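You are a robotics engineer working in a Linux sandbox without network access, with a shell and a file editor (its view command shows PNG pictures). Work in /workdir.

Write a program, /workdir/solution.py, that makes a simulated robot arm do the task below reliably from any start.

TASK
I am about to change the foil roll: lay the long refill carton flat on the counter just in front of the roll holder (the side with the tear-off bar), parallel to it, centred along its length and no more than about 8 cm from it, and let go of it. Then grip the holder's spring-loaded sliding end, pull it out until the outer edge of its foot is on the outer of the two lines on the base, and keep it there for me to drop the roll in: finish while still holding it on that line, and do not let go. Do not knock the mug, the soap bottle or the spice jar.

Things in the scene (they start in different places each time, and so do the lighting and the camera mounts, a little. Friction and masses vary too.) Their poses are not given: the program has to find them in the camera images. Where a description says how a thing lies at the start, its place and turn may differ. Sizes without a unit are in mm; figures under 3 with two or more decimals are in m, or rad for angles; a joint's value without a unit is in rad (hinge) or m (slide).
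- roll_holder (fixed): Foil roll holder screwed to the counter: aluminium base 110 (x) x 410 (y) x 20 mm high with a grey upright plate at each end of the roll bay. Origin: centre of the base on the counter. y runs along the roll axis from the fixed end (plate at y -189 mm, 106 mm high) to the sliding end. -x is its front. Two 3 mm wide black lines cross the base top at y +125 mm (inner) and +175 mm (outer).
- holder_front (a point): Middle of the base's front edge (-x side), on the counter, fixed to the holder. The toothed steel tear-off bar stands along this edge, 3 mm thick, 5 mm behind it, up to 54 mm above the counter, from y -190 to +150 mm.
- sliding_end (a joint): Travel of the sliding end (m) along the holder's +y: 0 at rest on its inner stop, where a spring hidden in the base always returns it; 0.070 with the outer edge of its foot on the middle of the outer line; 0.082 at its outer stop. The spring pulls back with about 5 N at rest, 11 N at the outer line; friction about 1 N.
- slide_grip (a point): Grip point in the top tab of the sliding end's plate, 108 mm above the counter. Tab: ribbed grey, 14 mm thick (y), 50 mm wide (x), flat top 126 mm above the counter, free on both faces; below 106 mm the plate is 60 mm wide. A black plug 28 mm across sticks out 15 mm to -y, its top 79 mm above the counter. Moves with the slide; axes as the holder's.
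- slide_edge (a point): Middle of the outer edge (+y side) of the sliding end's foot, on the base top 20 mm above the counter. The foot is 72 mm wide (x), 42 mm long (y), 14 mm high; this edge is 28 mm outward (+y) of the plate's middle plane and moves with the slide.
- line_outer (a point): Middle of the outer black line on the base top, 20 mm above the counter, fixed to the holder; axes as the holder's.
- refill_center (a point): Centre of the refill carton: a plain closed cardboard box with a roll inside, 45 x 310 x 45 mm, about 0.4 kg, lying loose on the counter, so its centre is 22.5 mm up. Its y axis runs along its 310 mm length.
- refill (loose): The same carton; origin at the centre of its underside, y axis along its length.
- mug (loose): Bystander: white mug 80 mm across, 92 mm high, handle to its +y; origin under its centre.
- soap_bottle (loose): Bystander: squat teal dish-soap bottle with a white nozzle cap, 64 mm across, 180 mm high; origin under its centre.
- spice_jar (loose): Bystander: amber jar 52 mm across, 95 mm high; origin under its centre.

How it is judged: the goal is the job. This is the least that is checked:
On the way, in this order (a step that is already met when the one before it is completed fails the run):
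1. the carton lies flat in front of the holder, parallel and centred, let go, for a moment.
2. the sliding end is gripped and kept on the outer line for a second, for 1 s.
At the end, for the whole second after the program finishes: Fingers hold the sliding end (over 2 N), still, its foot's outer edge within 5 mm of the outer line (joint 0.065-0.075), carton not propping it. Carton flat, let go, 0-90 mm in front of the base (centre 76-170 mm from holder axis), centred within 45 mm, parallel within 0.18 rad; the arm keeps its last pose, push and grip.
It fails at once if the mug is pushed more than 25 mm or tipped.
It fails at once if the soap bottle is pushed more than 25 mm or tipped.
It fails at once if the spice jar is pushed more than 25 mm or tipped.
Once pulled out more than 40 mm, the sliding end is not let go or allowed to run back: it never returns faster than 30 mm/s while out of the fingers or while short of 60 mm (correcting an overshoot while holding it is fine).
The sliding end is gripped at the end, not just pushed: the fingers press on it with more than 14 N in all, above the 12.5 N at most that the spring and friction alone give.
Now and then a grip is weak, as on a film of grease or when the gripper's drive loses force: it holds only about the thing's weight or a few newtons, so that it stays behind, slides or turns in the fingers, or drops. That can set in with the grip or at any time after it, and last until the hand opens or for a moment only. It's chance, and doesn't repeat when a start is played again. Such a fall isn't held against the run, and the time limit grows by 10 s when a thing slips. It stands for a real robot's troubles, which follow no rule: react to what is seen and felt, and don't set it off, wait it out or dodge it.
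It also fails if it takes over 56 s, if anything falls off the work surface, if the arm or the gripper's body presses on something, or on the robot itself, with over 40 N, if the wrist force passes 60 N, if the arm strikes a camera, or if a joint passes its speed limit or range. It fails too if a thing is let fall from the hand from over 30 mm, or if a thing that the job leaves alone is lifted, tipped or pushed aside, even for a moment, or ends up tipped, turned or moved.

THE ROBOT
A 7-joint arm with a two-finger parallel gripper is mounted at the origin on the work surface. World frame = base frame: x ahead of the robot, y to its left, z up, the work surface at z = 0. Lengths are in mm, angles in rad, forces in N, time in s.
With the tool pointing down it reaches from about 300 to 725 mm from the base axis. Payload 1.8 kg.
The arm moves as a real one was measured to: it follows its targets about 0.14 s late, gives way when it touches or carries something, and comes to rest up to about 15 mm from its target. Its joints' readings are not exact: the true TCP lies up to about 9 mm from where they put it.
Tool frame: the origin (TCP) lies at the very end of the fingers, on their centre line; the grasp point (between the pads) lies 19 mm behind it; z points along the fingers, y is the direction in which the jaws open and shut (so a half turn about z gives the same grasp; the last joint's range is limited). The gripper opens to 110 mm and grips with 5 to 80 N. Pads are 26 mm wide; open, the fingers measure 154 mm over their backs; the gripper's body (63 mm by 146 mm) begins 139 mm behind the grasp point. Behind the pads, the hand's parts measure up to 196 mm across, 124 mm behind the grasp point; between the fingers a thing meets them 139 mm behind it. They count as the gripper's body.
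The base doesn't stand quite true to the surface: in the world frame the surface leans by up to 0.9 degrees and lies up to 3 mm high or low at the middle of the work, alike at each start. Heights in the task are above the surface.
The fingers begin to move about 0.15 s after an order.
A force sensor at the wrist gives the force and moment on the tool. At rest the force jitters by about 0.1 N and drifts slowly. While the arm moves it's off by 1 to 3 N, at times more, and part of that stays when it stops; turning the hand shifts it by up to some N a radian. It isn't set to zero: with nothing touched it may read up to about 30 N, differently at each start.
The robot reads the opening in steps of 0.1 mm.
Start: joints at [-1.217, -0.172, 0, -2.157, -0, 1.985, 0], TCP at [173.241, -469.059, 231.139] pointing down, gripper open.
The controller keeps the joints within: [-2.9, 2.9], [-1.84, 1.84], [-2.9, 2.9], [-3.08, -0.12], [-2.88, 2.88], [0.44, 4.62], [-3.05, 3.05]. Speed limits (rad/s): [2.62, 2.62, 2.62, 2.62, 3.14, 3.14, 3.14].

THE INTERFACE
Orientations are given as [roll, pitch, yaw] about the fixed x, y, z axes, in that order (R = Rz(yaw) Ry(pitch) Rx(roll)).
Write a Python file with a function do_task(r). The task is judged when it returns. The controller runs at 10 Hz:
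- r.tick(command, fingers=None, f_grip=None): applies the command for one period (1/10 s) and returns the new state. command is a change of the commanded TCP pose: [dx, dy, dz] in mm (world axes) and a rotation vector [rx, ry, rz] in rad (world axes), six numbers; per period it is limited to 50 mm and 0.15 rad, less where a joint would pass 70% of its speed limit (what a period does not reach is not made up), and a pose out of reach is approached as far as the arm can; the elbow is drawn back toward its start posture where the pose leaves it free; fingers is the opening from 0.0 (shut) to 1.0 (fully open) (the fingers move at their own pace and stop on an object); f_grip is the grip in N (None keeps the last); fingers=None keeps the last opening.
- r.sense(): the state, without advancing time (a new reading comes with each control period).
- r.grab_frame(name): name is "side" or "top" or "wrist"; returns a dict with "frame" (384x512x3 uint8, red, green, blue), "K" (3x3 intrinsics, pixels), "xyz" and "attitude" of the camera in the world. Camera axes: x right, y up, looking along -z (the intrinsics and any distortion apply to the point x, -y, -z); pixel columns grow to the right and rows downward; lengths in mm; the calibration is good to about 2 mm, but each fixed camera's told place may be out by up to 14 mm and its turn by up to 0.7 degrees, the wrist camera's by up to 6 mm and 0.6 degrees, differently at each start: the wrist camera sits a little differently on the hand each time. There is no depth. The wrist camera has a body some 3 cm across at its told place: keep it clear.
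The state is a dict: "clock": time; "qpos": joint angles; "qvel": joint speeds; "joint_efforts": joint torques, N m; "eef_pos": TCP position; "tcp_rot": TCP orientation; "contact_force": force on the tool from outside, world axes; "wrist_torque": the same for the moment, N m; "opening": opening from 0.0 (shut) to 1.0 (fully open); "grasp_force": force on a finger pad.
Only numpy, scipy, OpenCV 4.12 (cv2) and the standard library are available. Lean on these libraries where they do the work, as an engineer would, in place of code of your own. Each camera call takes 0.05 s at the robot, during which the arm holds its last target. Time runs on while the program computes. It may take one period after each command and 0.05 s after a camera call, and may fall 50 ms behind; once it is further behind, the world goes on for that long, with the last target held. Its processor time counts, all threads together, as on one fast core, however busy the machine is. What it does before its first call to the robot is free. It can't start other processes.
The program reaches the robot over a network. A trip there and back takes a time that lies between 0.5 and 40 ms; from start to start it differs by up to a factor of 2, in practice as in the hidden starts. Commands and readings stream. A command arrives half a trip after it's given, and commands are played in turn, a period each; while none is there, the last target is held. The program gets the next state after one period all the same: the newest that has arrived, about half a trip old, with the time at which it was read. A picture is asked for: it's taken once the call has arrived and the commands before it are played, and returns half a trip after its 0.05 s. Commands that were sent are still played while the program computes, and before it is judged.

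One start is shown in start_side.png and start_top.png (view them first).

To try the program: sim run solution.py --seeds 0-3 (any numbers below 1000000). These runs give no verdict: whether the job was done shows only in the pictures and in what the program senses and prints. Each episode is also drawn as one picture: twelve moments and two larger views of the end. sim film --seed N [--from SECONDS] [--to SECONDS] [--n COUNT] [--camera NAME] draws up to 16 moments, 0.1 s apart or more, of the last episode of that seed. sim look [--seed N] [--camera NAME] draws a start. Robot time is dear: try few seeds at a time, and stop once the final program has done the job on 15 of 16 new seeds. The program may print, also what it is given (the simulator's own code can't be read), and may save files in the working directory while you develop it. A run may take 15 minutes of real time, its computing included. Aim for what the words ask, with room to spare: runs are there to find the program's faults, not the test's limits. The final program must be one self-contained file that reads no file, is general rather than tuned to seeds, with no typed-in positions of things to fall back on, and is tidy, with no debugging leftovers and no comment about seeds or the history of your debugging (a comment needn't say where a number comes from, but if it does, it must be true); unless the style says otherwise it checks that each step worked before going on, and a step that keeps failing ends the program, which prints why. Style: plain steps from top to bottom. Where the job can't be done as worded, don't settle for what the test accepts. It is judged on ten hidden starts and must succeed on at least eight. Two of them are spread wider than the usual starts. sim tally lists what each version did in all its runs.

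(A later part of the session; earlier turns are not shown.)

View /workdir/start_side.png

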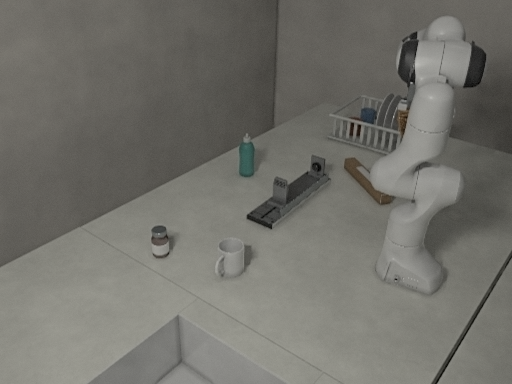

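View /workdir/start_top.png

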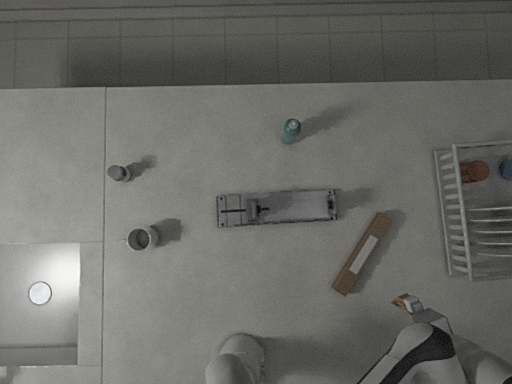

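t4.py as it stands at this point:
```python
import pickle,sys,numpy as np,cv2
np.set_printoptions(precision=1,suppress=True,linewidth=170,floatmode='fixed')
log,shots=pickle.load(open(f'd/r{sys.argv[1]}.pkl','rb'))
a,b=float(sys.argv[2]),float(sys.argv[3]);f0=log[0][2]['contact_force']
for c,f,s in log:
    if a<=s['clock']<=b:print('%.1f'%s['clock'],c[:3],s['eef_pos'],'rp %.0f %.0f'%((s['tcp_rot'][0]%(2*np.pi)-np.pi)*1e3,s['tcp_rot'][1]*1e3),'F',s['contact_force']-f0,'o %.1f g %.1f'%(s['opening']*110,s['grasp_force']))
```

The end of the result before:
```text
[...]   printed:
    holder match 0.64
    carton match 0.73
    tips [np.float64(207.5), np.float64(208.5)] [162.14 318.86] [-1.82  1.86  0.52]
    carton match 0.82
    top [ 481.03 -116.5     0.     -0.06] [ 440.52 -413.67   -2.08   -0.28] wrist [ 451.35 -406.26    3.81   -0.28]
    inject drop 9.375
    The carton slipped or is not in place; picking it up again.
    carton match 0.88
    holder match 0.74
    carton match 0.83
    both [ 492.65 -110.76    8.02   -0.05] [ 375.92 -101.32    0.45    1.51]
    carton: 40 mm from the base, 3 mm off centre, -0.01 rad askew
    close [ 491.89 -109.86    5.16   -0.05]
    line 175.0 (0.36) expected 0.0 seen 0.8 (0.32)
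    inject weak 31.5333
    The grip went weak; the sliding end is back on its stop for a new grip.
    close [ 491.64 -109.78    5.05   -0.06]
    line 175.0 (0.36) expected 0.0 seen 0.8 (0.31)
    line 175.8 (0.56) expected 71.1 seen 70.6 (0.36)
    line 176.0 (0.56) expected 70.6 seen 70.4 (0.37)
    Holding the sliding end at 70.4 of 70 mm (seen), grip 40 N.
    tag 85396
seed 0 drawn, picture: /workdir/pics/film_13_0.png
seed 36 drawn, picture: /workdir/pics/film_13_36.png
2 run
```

```bash
cd /workdir; python t4.py 78521 9.5 30 | awk 'NR%2==0'| cut -c1-110; echo; python t4.py 85396 31 41| awk 'NR%2==0'; sim film --seed 0 --from 9.5 --to 24 --n 16 --camera wrist
```

```text
9.6 [-4.0  6.6 -0.0] [ 439.4 -178.3   65.1] rp -7 8 F [ 0.7 -1.2 -2.6] o 42.7 g 40.0
9.8 [-3.6  7.2 -0.0] [ 431.1 -164.9   65.1] rp -9 5 F [-0.7  0.0 -2.8] o 42.7 g 40.0
10.0 [-3.0  7.7 -0.0] [ 423.9 -149.9   65.3] rp -10 2 F [ 0.0  1.7 -4.5] o 42.7 g 40.0
10.2 [-2.1  8.4 -0.1] [ 417.8 -134.0   65.6] rp -11 -2 F [-2.5  1.2 -0.7] o 47.3 g 0.0
10.4 [-0.3 -0.2 -0.6] [ 416.7 -121.9   69.9] rp -6 -11 F [ 0.2  1.0 -0.1] o 50.1 g 0.0
10.6 [-0.6  0.1 -1.5] [ 415.5 -120.7   71.1] rp -0 -12 F [ 0.5 -0.6 -0.0] o 2.0 g 0.0
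10.8 [0.0 0.0 0.0] [ 413.4 -122.0   69.5] rp 1 -9 F [-0.4 -0.3 -0.5] o 5.2 g 0.0
11.0 [0.0 0.0 0.0] [ 413.0 -122.4   69.3] rp 2 -8 F [-0.1 -0.2 -0.2] o 64.1 g 0.0
11.2 [0.1 0.2 2.1] [ 413.3 -121.8   69.4] rp 2 -8 F [-0.2  0.3 -0.4] o 67.9 g 0.0
11.4 [ 0.1  0.2 11.8] [ 413.9 -121.6   71.1] rp 5 -10 F [ 0.2 -0.3 -1.8] o 68.0 g 0.0
11.6 [ 0.2  0.2 16.4] [ 412.0 -121.5   87.7] rp 0 -6 F [-0.4 -0.8  0.2] o 68.0 g 0.0
11.8 [ 0.2  0.2 12.8] [ 413.4 -122.2  121.9] rp -0 -8 F [-1.0 -0.9 -0.3] o 68.0 g 0.0
12.0 [-0.0  0.3  2.6] [ 414.5 -122.3  151.7] rp 4 -14 F [-0.4 -1.0 -0.0] o 68.0 g 0.0
12.2 [-0.1  0.2  7.1] [ 413.8 -121.7  161.4] rp 5 -14 F [-0.2  0.2 -0.2] o 72.7 g 0.0
12.4 [ 0.2  0.1 11.9] [ 412.3 -120.8  169.0] rp -2 -3 F [-0.7  0.4 -0.8] o 109.0 g 0.0
12.6 [0.2 0.0 8.0] [ 413.9 -120.9  190.7] rp -2 1 F [-0.8  0.6  0.5] o 109.9 g 0.0
12.8 [-0.2  0.1  0.4] [ 415.5 -121.0  209.9] rp 3 -4 F [-0.8  0.1  1.0] o 110.0 g 0.0
13.0 [-0.4  0.1 -0.2] [ 415.0 -120.4  213.3] rp 4 -4 F [-0.1 -0.2 -0.2] o 110.0 g 0.0
13.4 [ 0.2 -0.5 -8.0] [ 414.2 -119.9  213.0] rp 3 -1 F [ 0.0 -0.2 -0.1] o 105.2 g 0.0
13.6 [  0.6  -1.1 -16.5] [ 412.7 -119.3  205.6] rp 4 0 F [-0.4  0.3  0.5] o 68.9 g 0.0
13.8 [  0.8  -1.5 -19.9] [ 414.0 -119.6  176.2] rp 8 -3 F [-1.4 -0.8  0.9] o 68.0 g 0.0
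14.0 [  0.7  -1.5 -16.7] [ 415.0 -120.9  134.7] rp 8 2 F [-0.9 -0.3  1.0] o 68.0 g 0.0
14.2 [ 0.5 -1.1 -8.0] [ 415.6 -122.7   99.3] rp 5 10 F [ 0.5  0.0 -0.5] o 68.0 g 0.0
14.4 [ 0.5 -1.0  0.0] [ 416.6 -123.9   81.1] rp 3 15 F [ 0.4 -0.4 -1.0] o 68.0 g 0.0
14.6 [ 0.2 -1.0 -0.1] [ 418.2 -124.9   79.1] rp 3 12 F [-0.3 -0.2  0.1] o 68.0 g 0.0
14.8 [-0.2 -0.6 -0.2] [ 419.5 -126.6   79.5] rp 2 5 F [0.0 0.4 0.0] o 68.0 g 0.0
15.0 [-0.3 -0.1 -1.2] [ 420.0 -127.9   79.7] rp 1 1 F [-0.6 -0.1 -0.3] o 68.0 g 0.0
15.2 [-0.4  0.0 -5.5] [ 420.0 -128.4   78.6] rp 2 -2 F [-0.4 -0.2  0.1] o 68.0 g 0.0
15.4 [-0.2  0.1 -8.1] [ 418.6 -128.3   71.0] rp 4 -7 F [-0.1 -0.6  1.1] o 68.0 g 0.0
15.6 [ 0.1  0.0 -8.1] [ 417.2 -127.9   55.6] rp 3 -6 F [ 0.5 -0.3 -0.0] o 68.0 g 0.0
15.8 [ 0.2 -0.0 -5.5] [ 417.0 -127.9   38.6] rp 1 -2 F [-0.3 -0.0  0.0] o 68.0 g 0.0
16.0 [ 0.2 -0.0 -1.2] [ 417.0 -127.9   25.9] rp -1 3 F [-0.6  0.1  0.1] o 68.0 g 0.0
16.2 [0.0 0.0 0.0] [ 416.7 -127.8   21.4] rp -2 5 F [-0.3 -0.2 -0.6] o 68.0 g 0.0
16.4 [0.0 0.0 0.0] [ 416.9 -127.8   21.4] rp -2 4 F [-0.4 -0.1 -0.1] o 63.3 g 0.0
16.6 [0.0 0.0 0.0] [ 416.9 -127.9   21.4] rp -2 4 F [-0.1  0.2 -0.6] o 42.8 g 40.0
16.8 [ 0.2 -0.0  6.2] [ 416.9 -127.9   21.4] rp -2 4 F [-0.5  0.3 -0.4] o 42.8 g 40.0
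17.0 [ 0.2 -0.0 10.7] [ 416.8 -127.9   22.4] rp -3 5 F [-0.2 -0.5 -3.8] o 42.7 g 40.0
17.2 [ 0.2 -0.0  7.4] [ 417.6 -128.1   35.7] rp -7 10 F [-0.0 -0.4 -4.2] o 42.7 g 40.0
17.4 [-0.4  0.5  0.9] [ 420.4 -129.2   54.6] rp -2 1 F [-0.4  0.0 -3.4] o 42.7 g 40.0
17.6 [-1.7  2.4  0.9] [ 420.4 -129.3   61.6] rp 0 -3 F [-0.3  0.6 -3.2] o 42.7 g 40.0
17.8 [-2.2  4.6  0.7] [ 418.8 -127.1   61.8] rp -3 1 F [-0.1 -0.7 -3.1] o 42.7 g 40.0
18.0 [-1.9  7.0  0.7] [ 416.0 -119.3   62.0] rp -7 3 F [-0.7  0.1 -3.8] o 42.7 g 40.0
18.2 [-0.6  9.2  0.5] [ 412.4 -105.7   63.5] rp -11 -2 F [-1.0 -1.1 -3.9] o 42.7 g 40.0
18.4 [ 1.5 11.7  0.2] [410.6 -88.2  65.4] rp -12 -10 F [-0.6 -0.4 -2.1] o 42.7 g 40.0
18.6 [ 4.1 14.3 -0.0] [413.2 -64.4  66.6] rp -8 -12 F [-0.3  1.2 -3.3] o 42.7 g 40.0
18.8 [ 6.5 16.4 -0.1] [416.5 -35.5  66.2] rp -6 -12 F [ 1.2  2.0 -2.7] o 42.7 g 40.0
19.0 [ 8.7 17.6 -0.2] [423.7  -4.3  69.4] rp 6 -17 F [-0.3 -1.8 -4.3] o 42.7 g 40.0
19.2 [ 8.5 16.7 -0.9] [439.3  29.7  74.5] rp 22 -11 F [-0.6 -0.3 -1.6] o 42.6 g 40.1
19.4 [ 1.5  0.1 -1.5] [455.5  64.6  73.8] rp 18 4 F [ 0.7  0.6 -4.0] o 41.9 g 40.0
19.6 [ 1.5  0.2 -1.4] [463.8  79.1  68.0] rp 0 13 F [ 1.2  1.0 -3.9] o 41.9 g 40.0
19.8 [ 0.5 -0.7  0.1] [467.2  77.0  63.7] rp -11 14 F [ 1.0 -0.6 -3.6] o 41.9 g 40.0
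20.0 [-0.1  0.1  0.7] [468.8  75.1  63.3] rp -10 8 F [ 0.5 -0.4 -3.2] o 41.9 g 40.0
20.2 [-0.3  0.1 -1.9] [469.1  76.6  63.6] rp -7 3 F [ 0.5 -0.2 -3.0] o 41.9 g 40.0
20.4 [-0.2 -0.2 -4.1] [468.5  77.2  62.8] rp -7 -1 F [ 0.7  0.0 -2.8] o 41.9 g 40.0
20.6 [ 0.0 -0.1 -5.4] [468.2  76.4  57.5] rp -9 -5 F [ 1.2 -0.2 -3.1] o 41.9 g 40.0
20.8 [-0.3 -0.0 -5.7] [470.0  76.2  47.0] rp -7 -3 F [ 0.1 -0.7 -2.8] o 41.9 g 40.0
21.0 [-0.4 -0.0 -4.9] [469.5  76.1  34.4] rp -5 -2 F [ 0.1 -0.1 -3.3] o 41.9 g 40.0
21.2 [-0.5 -0.0 -3.1] [470.7  76.2  32.4] rp 0 -2 F [-2.2 -0.8  7.8] o 41.9 g 40.0
21.4 [0.0 0.0 0.0] [471.0  76.2  32.3] rp 2 -2 F [-3.5 -0.3 12.0] o 41.9 g 40.0
21.6 [0.0 0.0 0.0] [471.0  76.2  32.3] rp 2 -3 F [-3.7 -0.5 12.8] o 41.9 g 40.0
21.8 [0.0 0.0 0.0] [472.0  76.4  29.1] rp 7 0 F [ 1.1 -0.0 -0.1] o 65.0 g 0.0
22.0 [0.0 0.0 0.0] [469.8  76.1  21.7] rp 4 0 F [ 0.9  0.0 -0.3] o 67.9 g 0.0
22.2 [-0.3  0.0  7.6] [469.7  76.0  20.7] rp 3 -0 F [ 1.1 -0.5 -0.2] o 68.0 g 0.0
22.4 [-0.3  0.0 16.9] [470.3  75.9  24.8] rp 4 -2 F [ 0.4 -0.3 -1.9] o 68.0 g 0.0
22.6 [-0.4  0.2 21.2] [471.9  74.0  52.8] rp 2 -11 F [-1.4 -0.7 -0.2] o 68.0 g 0.0
22.8 [-0.8  0.5 17.9] [473.7  71.8  99.0] rp 10 -18 F [ 0.4 -0.4 -1.0] o 68.0 g 0.0
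23.0 [-0.8  0.7  8.2] [471.9  72.0 139.1] rp 17 -16 F [-0.6  0.7  0.4] o 68.0 g 0.0
23.2 [-0.4  0.5 -0.4] [469.4  73.2 157.5] rp 19 -10 F [0.3 0.1 0.7] o 68.0 g 0.0
23.4 [-0.1  0.4  0.4] [467.6  73.9 158.1] rp 13 -7 F [ 0.8 -0.4 -0.0] o 102.0 g 0.0
23.6 [0.1 0.3 0.9] [466.3  74.0 157.9] rp 7 -5 F [ 1.2 -0.3 -0.7] o 109.9 g 0.0
23.8 [0.3 0.3 1.5] [465.5  74.4 158.8] rp 3 -4 F [ 1.5 -0.0 -0.8] o 110.0 g 0.0
24.0 [0.3 0.2 1.8] [465.9  75.2 162.0] rp -1 -2 F [ 0.0  0.1 -0.3] o 110.0 g 0.0
24.2 [0.2 0.0 1.9] [466.5  76.4 165.8] rp -4 1 F [ 0.3 -0.2 -0.0] o 110.0 g 0.0
24.4 [ 0.2 -0.1  2.1] [466.9  77.7 169.6] rp -5 5 F [-0.2 -0.1 -0.3] o 110.0 g 0.0
24.6 [ 0.1 -0.4  2.3] [467.4  79.2 173.2] rp -4 10 F [ 0.9 -0.2  0.5] o 110.0 g 0.0
24.8 [ 0.0 -0.6  2.4] [468.0  80.8 176.9] rp -1 14 F [-1.8  0.4 -0.4] o 110.0 g 0.0
25.0 [-0.1 -0.8  2.6] [469.0  81.5 180.5] rp 3 15 F [-1.5 -1.5 -0.5] o 110.0 g 0.0
25.2 [-0.3 -0.7  2.8] [470.0  80.3 184.5] rp 2 11 F [ 0.2 -1.4  0.6] o 110.0 g 0.0
25.4 [-0.3 -0.5  2.6] [469.8  78.9 189.9] rp 2 5 F [-1.6  0.8 -0.7] o 110.0 g 0.0
25.6 [-0.2 -0.3  2.3] [469.0  77.8 195.7] rp 1 0 F [-0.6 -1.7 -1.0] o 110.0 g 0.0
25.8 [-0.1 -0.2  1.9] [468.3  77.1 200.5] rp 0 -3 F [-1.4 -1.4 -0.3] o 110.0 g 0.0
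26.0 [-0.0 -0.1  1.6] [467.9  76.7 204.4] rp -0 -5 F [-2.0 -1.8  0.0] o 110.0 g 0.0
26.2 [-0.0 -0.1  1.3] [467.8  76.5 207.4] rp -1 -6 F [-1.3 -2.1 -1.1] o 110.0 g 0.0
26.4 [-0.0 -0.1  0.9] [467.9  76.5 209.9] rp -1 -5 F [-0.4 -2.3 -0.4] o 110.0 g 0.0
26.6 [-0.0 -0.1  0.6] [467.9  76.5 211.8] rp -2 -5 F [-1.2 -1.4  0.3] o 110.0 g 0.0
26.8 [-0.0 -0.0  0.2] [468.0  76.4 212.9] rp -1 -4 F [-1.3 -2.1 -0.6] o 110.0 g 0.0
27.0 [-0.0 -0.1  0.1] [467.8  76.4 213.4] rp -1 -4 F [-1.0 -2.1 -0.2] o 110.0 g 0.0
27.4 [ 0.1 -0.2 -2.6] [467.4  77.5 213.8] rp -0 -3 F [-0.9 -2.0 -0.3] o 110.0 g 0.0
27.6 [  0.3  -0.7 -12.0] [466.8  77.7 213.2] rp 1 -2 F [-0.6 -1.7  0.8] o 76.0 g 0.0
27.8 [  0.6  -0.9 -18.4] [465.9  77.5 198.2] rp -3 -3 F [-0.2 -1.1  1.6] o 68.1 g 0.0
28.0 [  0.7  -0.9 -18.4] [466.2  74.9 162.1] rp -5 -1 F [-0.2 -1.6 -0.2] o 68.0 g 0.0
28.2 [  0.6  -0.4 -12.6] [466.7  71.3 122.7] rp -2 8 F [-2.0 -0.6 -0.3] o 68.0 g 0.0
28.4 [ 0.4  0.3 -2.8] [467.4  68.7  95.6] rp 1 15 F [-1.7 -2.7 -0.4] o 68.0 g 0.0
28.6 [ 0.5  0.9 -0.4] [468.9  67.8  87.3] rp 1 17 F [-0.8 -2.0 -1.0] o 68.0 g 0.0
28.8 [ 0.0  0.9 -0.4] [470.7  68.3  87.8] rp -3 13 F [-0.9 -1.9 -0.0] o 68.0 g 0.0
29.0 [-0.3  0.6 -0.5] [471.5  70.0  88.0] rp -3 6 F [-0.6 -1.8  0.1] o 68.0 g 0.0
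29.2 [-0.4  0.2 -0.5] [471.3  71.2  87.6] rp -2 1 F [-0.8 -2.3 -0.2] o 68.0 g 0.0
29.4 [-0.2  0.0 -3.5] [470.5  71.7  86.4] rp -1 -1 F [-1.1 -2.3  0.4] o 68.0 g 0.0
29.6 [-0.0 -0.0 -7.1] [469.8  71.9  81.9] rp -4 -3 F [-1.3 -0.9 -0.5] o 68.0 g 0.0
29.8 [ 0.1 -0.1 -8.4] [469.3  71.9  69.2] rp -4 -4 F [-1.1 -0.7  0.3] o 68.0 g 0.0

31.1 [0.3 6.0 0.0] [498.8   5.9 100.2] rp -1 -3 F [ 0.2 -9.1  0.2] o 12.0 g 40.0
31.3 [0.3 5.7 0.0] [499.3  15.5 100.2] rp -3 -5 F [  0.9 -10.4   0.7] o 12.0 g 40.0
31.5 [0.2 3.6 0.0] [499.8  24.3 100.2] rp -5 -7 F [  1.1 -11.2   0.3] o 12.0 g 40.0
31.7 [-0.1 -1.5  0.0] [500.3  32.5 100.0] rp -5 -10 F [ 1.7 -9.7  0.5] o 29.2 g 5.0
31.9 [-0.1 -1.5  0.0] [500.5  34.1 100.0] rp -4 -10 F [ 1.3 -9.8  0.8] o 32.3 g 5.0
32.1 [-0.1 -1.5  0.0] [500.6  32.4 100.0] rp -4 -10 F [-0.8 -9.6  1.7] o 28.9 g 5.0
32.3 [-0.1 -1.5  0.0] [500.5  29.7 100.0] rp -4 -9 F [-1.5 -9.9  3.6] o 23.6 g 5.0
32.5 [-0.1 -1.5  0.0] [500.4  27.0  99.9] rp -4 -9 F [-2.8 -9.1  5.3] o 18.4 g 5.0
32.7 [-0.1 -1.5  0.0] [500.3  24.4  99.8] rp -5 -8 F [-2.6 -8.7  6.3] o 14.0 g 5.0
32.9 [-0.1 -1.5  0.0] [500.2  23.0  99.8] rp -5 -7 F [-2.9 -8.2  6.4] o 14.0 g 5.0
33.1 [-0.1 -1.5  0.0] [500.1  20.9  99.8] rp -5 -7 F [-2.7 -8.1  6.8] o 14.0 g 5.0
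33.3 [-0.1 -1.5  0.0] [500.0  18.5  99.8] rp -5 -6 F [-3.0 -8.0  7.3] o 14.0 g 5.0
33.5 [-0.1 -1.5  0.0] [499.8  16.1  99.8] rp -5 -5 F [-3.0 -7.8  7.3] o 14.0 g 5.0
33.7 [-0.1 -1.5  0.0] [499.7  13.8  99.8] rp -5 -5 F [-3.7 -7.8  7.5] o 14.0 g 5.0
33.9 [-0.1 -1.5  0.0] [499.6  11.5  99.8] rp -5 -4 F [-3.3 -7.4  7.5] o 14.0 g 5.0
34.1 [-0.1 -1.5  0.0] [499.5   9.2  99.8] rp -5 -4 F [-3.1 -7.2  7.4] o 14.0 g 5.0
34.3 [-0.1 -1.5  0.0] [499.3   7.0  99.8] rp -5 -3 F [-3.6 -7.2  8.0] o 14.0 g 5.0
34.5 [-0.1 -1.5  0.0] [499.2   4.8  99.8] rp -5 -3 F [-3.8 -6.6  7.4] o 13.9 g 5.0
34.7 [-0.1 -1.5  0.0] [499.1   2.7  99.8] rp -5 -3 F [-3.5 -6.6  7.2] o 13.9 g 5.0
34.9 [-0.1 -1.5  0.0] [499.0   0.5  99.8] rp -5 -2 F [-4.0 -5.7  7.2] o 13.9 g 5.0
35.1 [-0.1 -1.5  0.0] [498.9  -1.6  99.8] rp -4 -2 F [-3.6 -6.1  7.2] o 13.9 g 5.0
35.3 [-0.1 -1.5  0.0] [498.8  -3.7  99.8] rp -4 -2 F [-3.5 -5.9  7.4] o 13.9 g 5.0
35.5 [-0.1 -1.5  0.0] [498.6  -5.8  99.8] rp -4 -1 F [-3.7 -5.9  7.4] o 13.9 g 5.0
35.7 [-0.1 -1.5  0.0] [498.5  -8.4  99.8] rp -4 -1 F [-4.0 -5.6  7.4] o 13.9 g 5.0
35.9 [-0.1 -1.5  0.0] [498.3 -11.0  99.8] rp -4 -1 F [-3.6 -5.5  7.2] o 13.9 g 5.0
36.1 [-0.1 -1.5  0.0] [498.2 -13.6  99.9] rp -4 -0 F [-4.1 -4.8  7.0] o 13.9 g 5.0
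36.3 [-0.1 -1.5  0.0] [498.1 -16.2  99.9] rp -4 -0 F [-4.4 -4.4  7.6] o 13.9 g 5.0
36.5 [-0.1 -1.5  0.0] [497.9 -18.8  99.9] rp -4 -0 F [-3.9 -4.5  7.2] o 13.9 g 5.0
36.7 [-0.1 -1.5  0.0] [497.8 -21.3  99.9] rp -4 -0 F [-3.7 -4.3  7.3] o 13.9 g 5.0
36.9 [-0.1 -1.5  0.0] [497.7 -23.9  99.9] rp -4 0 F [-4.1 -4.2  7.0] o 13.9 g 5.0
37.1 [-0.1 -1.5  0.0] [497.5 -26.5  99.9] rp -4 0 F [-3.5 -3.8  7.1] o 13.7 g 5.0
37.3 [-0.1 -1.5  0.0] [497.4 -29.1  99.9] rp -4 0 F [-4.0 -3.7  7.0] o 13.7 g 5.0
37.5 [-0.1 -1.5  0.0] [497.2 -31.7  99.9] rp -4 0 F [-4.1 -3.7  7.0] o 13.7 g 5.0
37.7 [-0.1 -1.5  0.0] [497.1 -33.3  99.9] rp -4 0 F [-3.0 -0.9  6.2] o 13.7 g 5.0
37.9 [-0.1 -1.5  0.0] [497.1 -33.3  99.9] rp -4 0 F [-2.9 -0.4  5.7] o 13.7 g 5.0
38.1 [-0.1 -1.5  0.0] [497.1 -33.4  99.9] rp -4 0 F [-2.3  1.0  5.4] o 13.7 g 5.0
38.3 [-0.1 -1.5  0.0] [497.1 -33.5  99.9] rp -2 0 F [-2.1  1.9  4.7] o 13.7 g 5.0
38.5 [-0.1 -1.5  0.0] [497.1 -33.5  99.9] rp 2 0 F [-1.9  3.5  3.3] o 13.7 g 5.0
38.7 [-0.1 -1.5  0.0] [497.1 -33.6  99.9] rp 5 0 F [-1.2  4.5  2.4] o 13.7 g 5.0
38.9 [0.0 0.0 0.0] [497.1 -33.6  99.9] rp 6 0 F [ 0.5  1.0 -0.2] o 17.0 g 0.0
39.1 [0.0 0.0 0.0] [496.6 -40.8  99.9] rp 6 0 F [-0.3 -0.0  0.2] o 49.2 g 0.0
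39.3 [-0.2 -0.9  2.8] [496.4 -43.2  99.8] rp 6 0 F [-0.0  0.7 -0.2] o 50.0 g 0.0
39.5 [-0.2 -0.9 11.2] [496.8 -43.3 100.3] rp 6 -1 F [-0.0  1.0 -1.0] o 50.0 g 0.0
39.7 [-0.4 -0.9 11.9] [498.3 -44.3 112.8] rp 7 1 F [-0.5  0.1 -0.8] o 50.0 g 0.0
39.9 [-0.6 -0.9  3.6] [499.7 -45.7 138.5] rp 9 -3 F [ 0.4  0.8 -0.0] o 50.0 g 0.0
40.1 [-0.3  5.6  0.8] [498.8 -45.8 152.2] rp 10 -9 F [ 0.1 -1.0  0.3] o 50.0 g 0.0
40.3 [-0.3  2.1  0.3] [497.8 -39.0 152.9] rp 8 -6 F [ 0.2  0.3 -1.1] o 50.0 g 0.0
40.5 [-0.4  0.0  0.6] [496.9 -33.2 152.6] rp 7 -2 F [-0.2  0.9  0.2] o 50.0 g 0.0
40.8 [-0.1 -0.0 -2.1] [496.0 -32.8 152.3] rp 7 1 F [ 0.3  0.3 -0.1] o 50.0 g 0.0
41.0 [-0.0 -0.0 -2.2] [496.0 -32.6 152.3] rp 7 1 F [ 0.4  0.2 -0.2] o 50.0 g 0.0
picture: /workdir/pics/part_0_0.png
```

View /workdir/pics/part_0_0.png

```bash
cd /workdir; python t4.py 78521 19 19.6; sim film --seed 0 --from 18.8 --to 22.5 --n 12 --camera side
```

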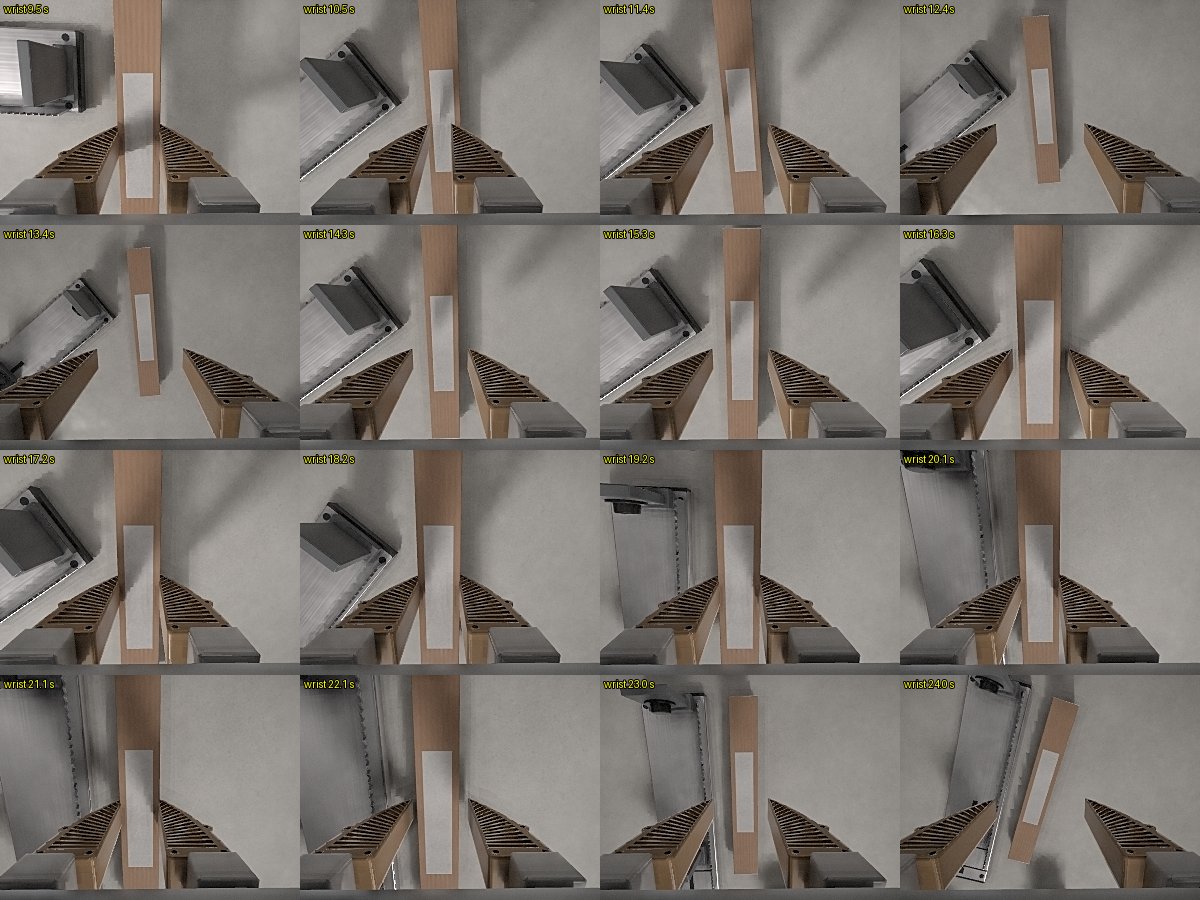

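```text
19.0 [ 8.7 17.6 -0.2] [423.7  -4.3  69.4] rp 6 -17 F [-0.3 -1.8 -4.3] o 42.7 g 40.0
19.1 [ 8.8 17.5 -0.6] [430.9  12.2  72.5] rp 16 -16 F [-0.9 -1.5 -2.9] o 42.7 g 40.0
19.2 [ 8.5 16.7 -0.9] [439.3  29.7  74.5] rp 22 -11 F [-0.6 -0.3 -1.6] o 42.6 g 40.1
19.3 [ 7.7 15.0 -0.9] [448.0  47.7  75.2] rp 23 -4 F [-0.8 -0.8 -2.0] o 43.3 g 18.5
19.4 [ 1.5  0.1 -1.5] [455.5  64.6  73.8] rp 18 4 F [ 0.7  0.6 -4.0] o 41.9 g 40.0
19.5 [ 1.5 -0.1 -1.5] [460.8  75.4  71.2] rp 9 9 F [ 1.4  0.4 -2.6] o 41.9 g 40.0
picture: /workdir/pics/part_1_0.png
```

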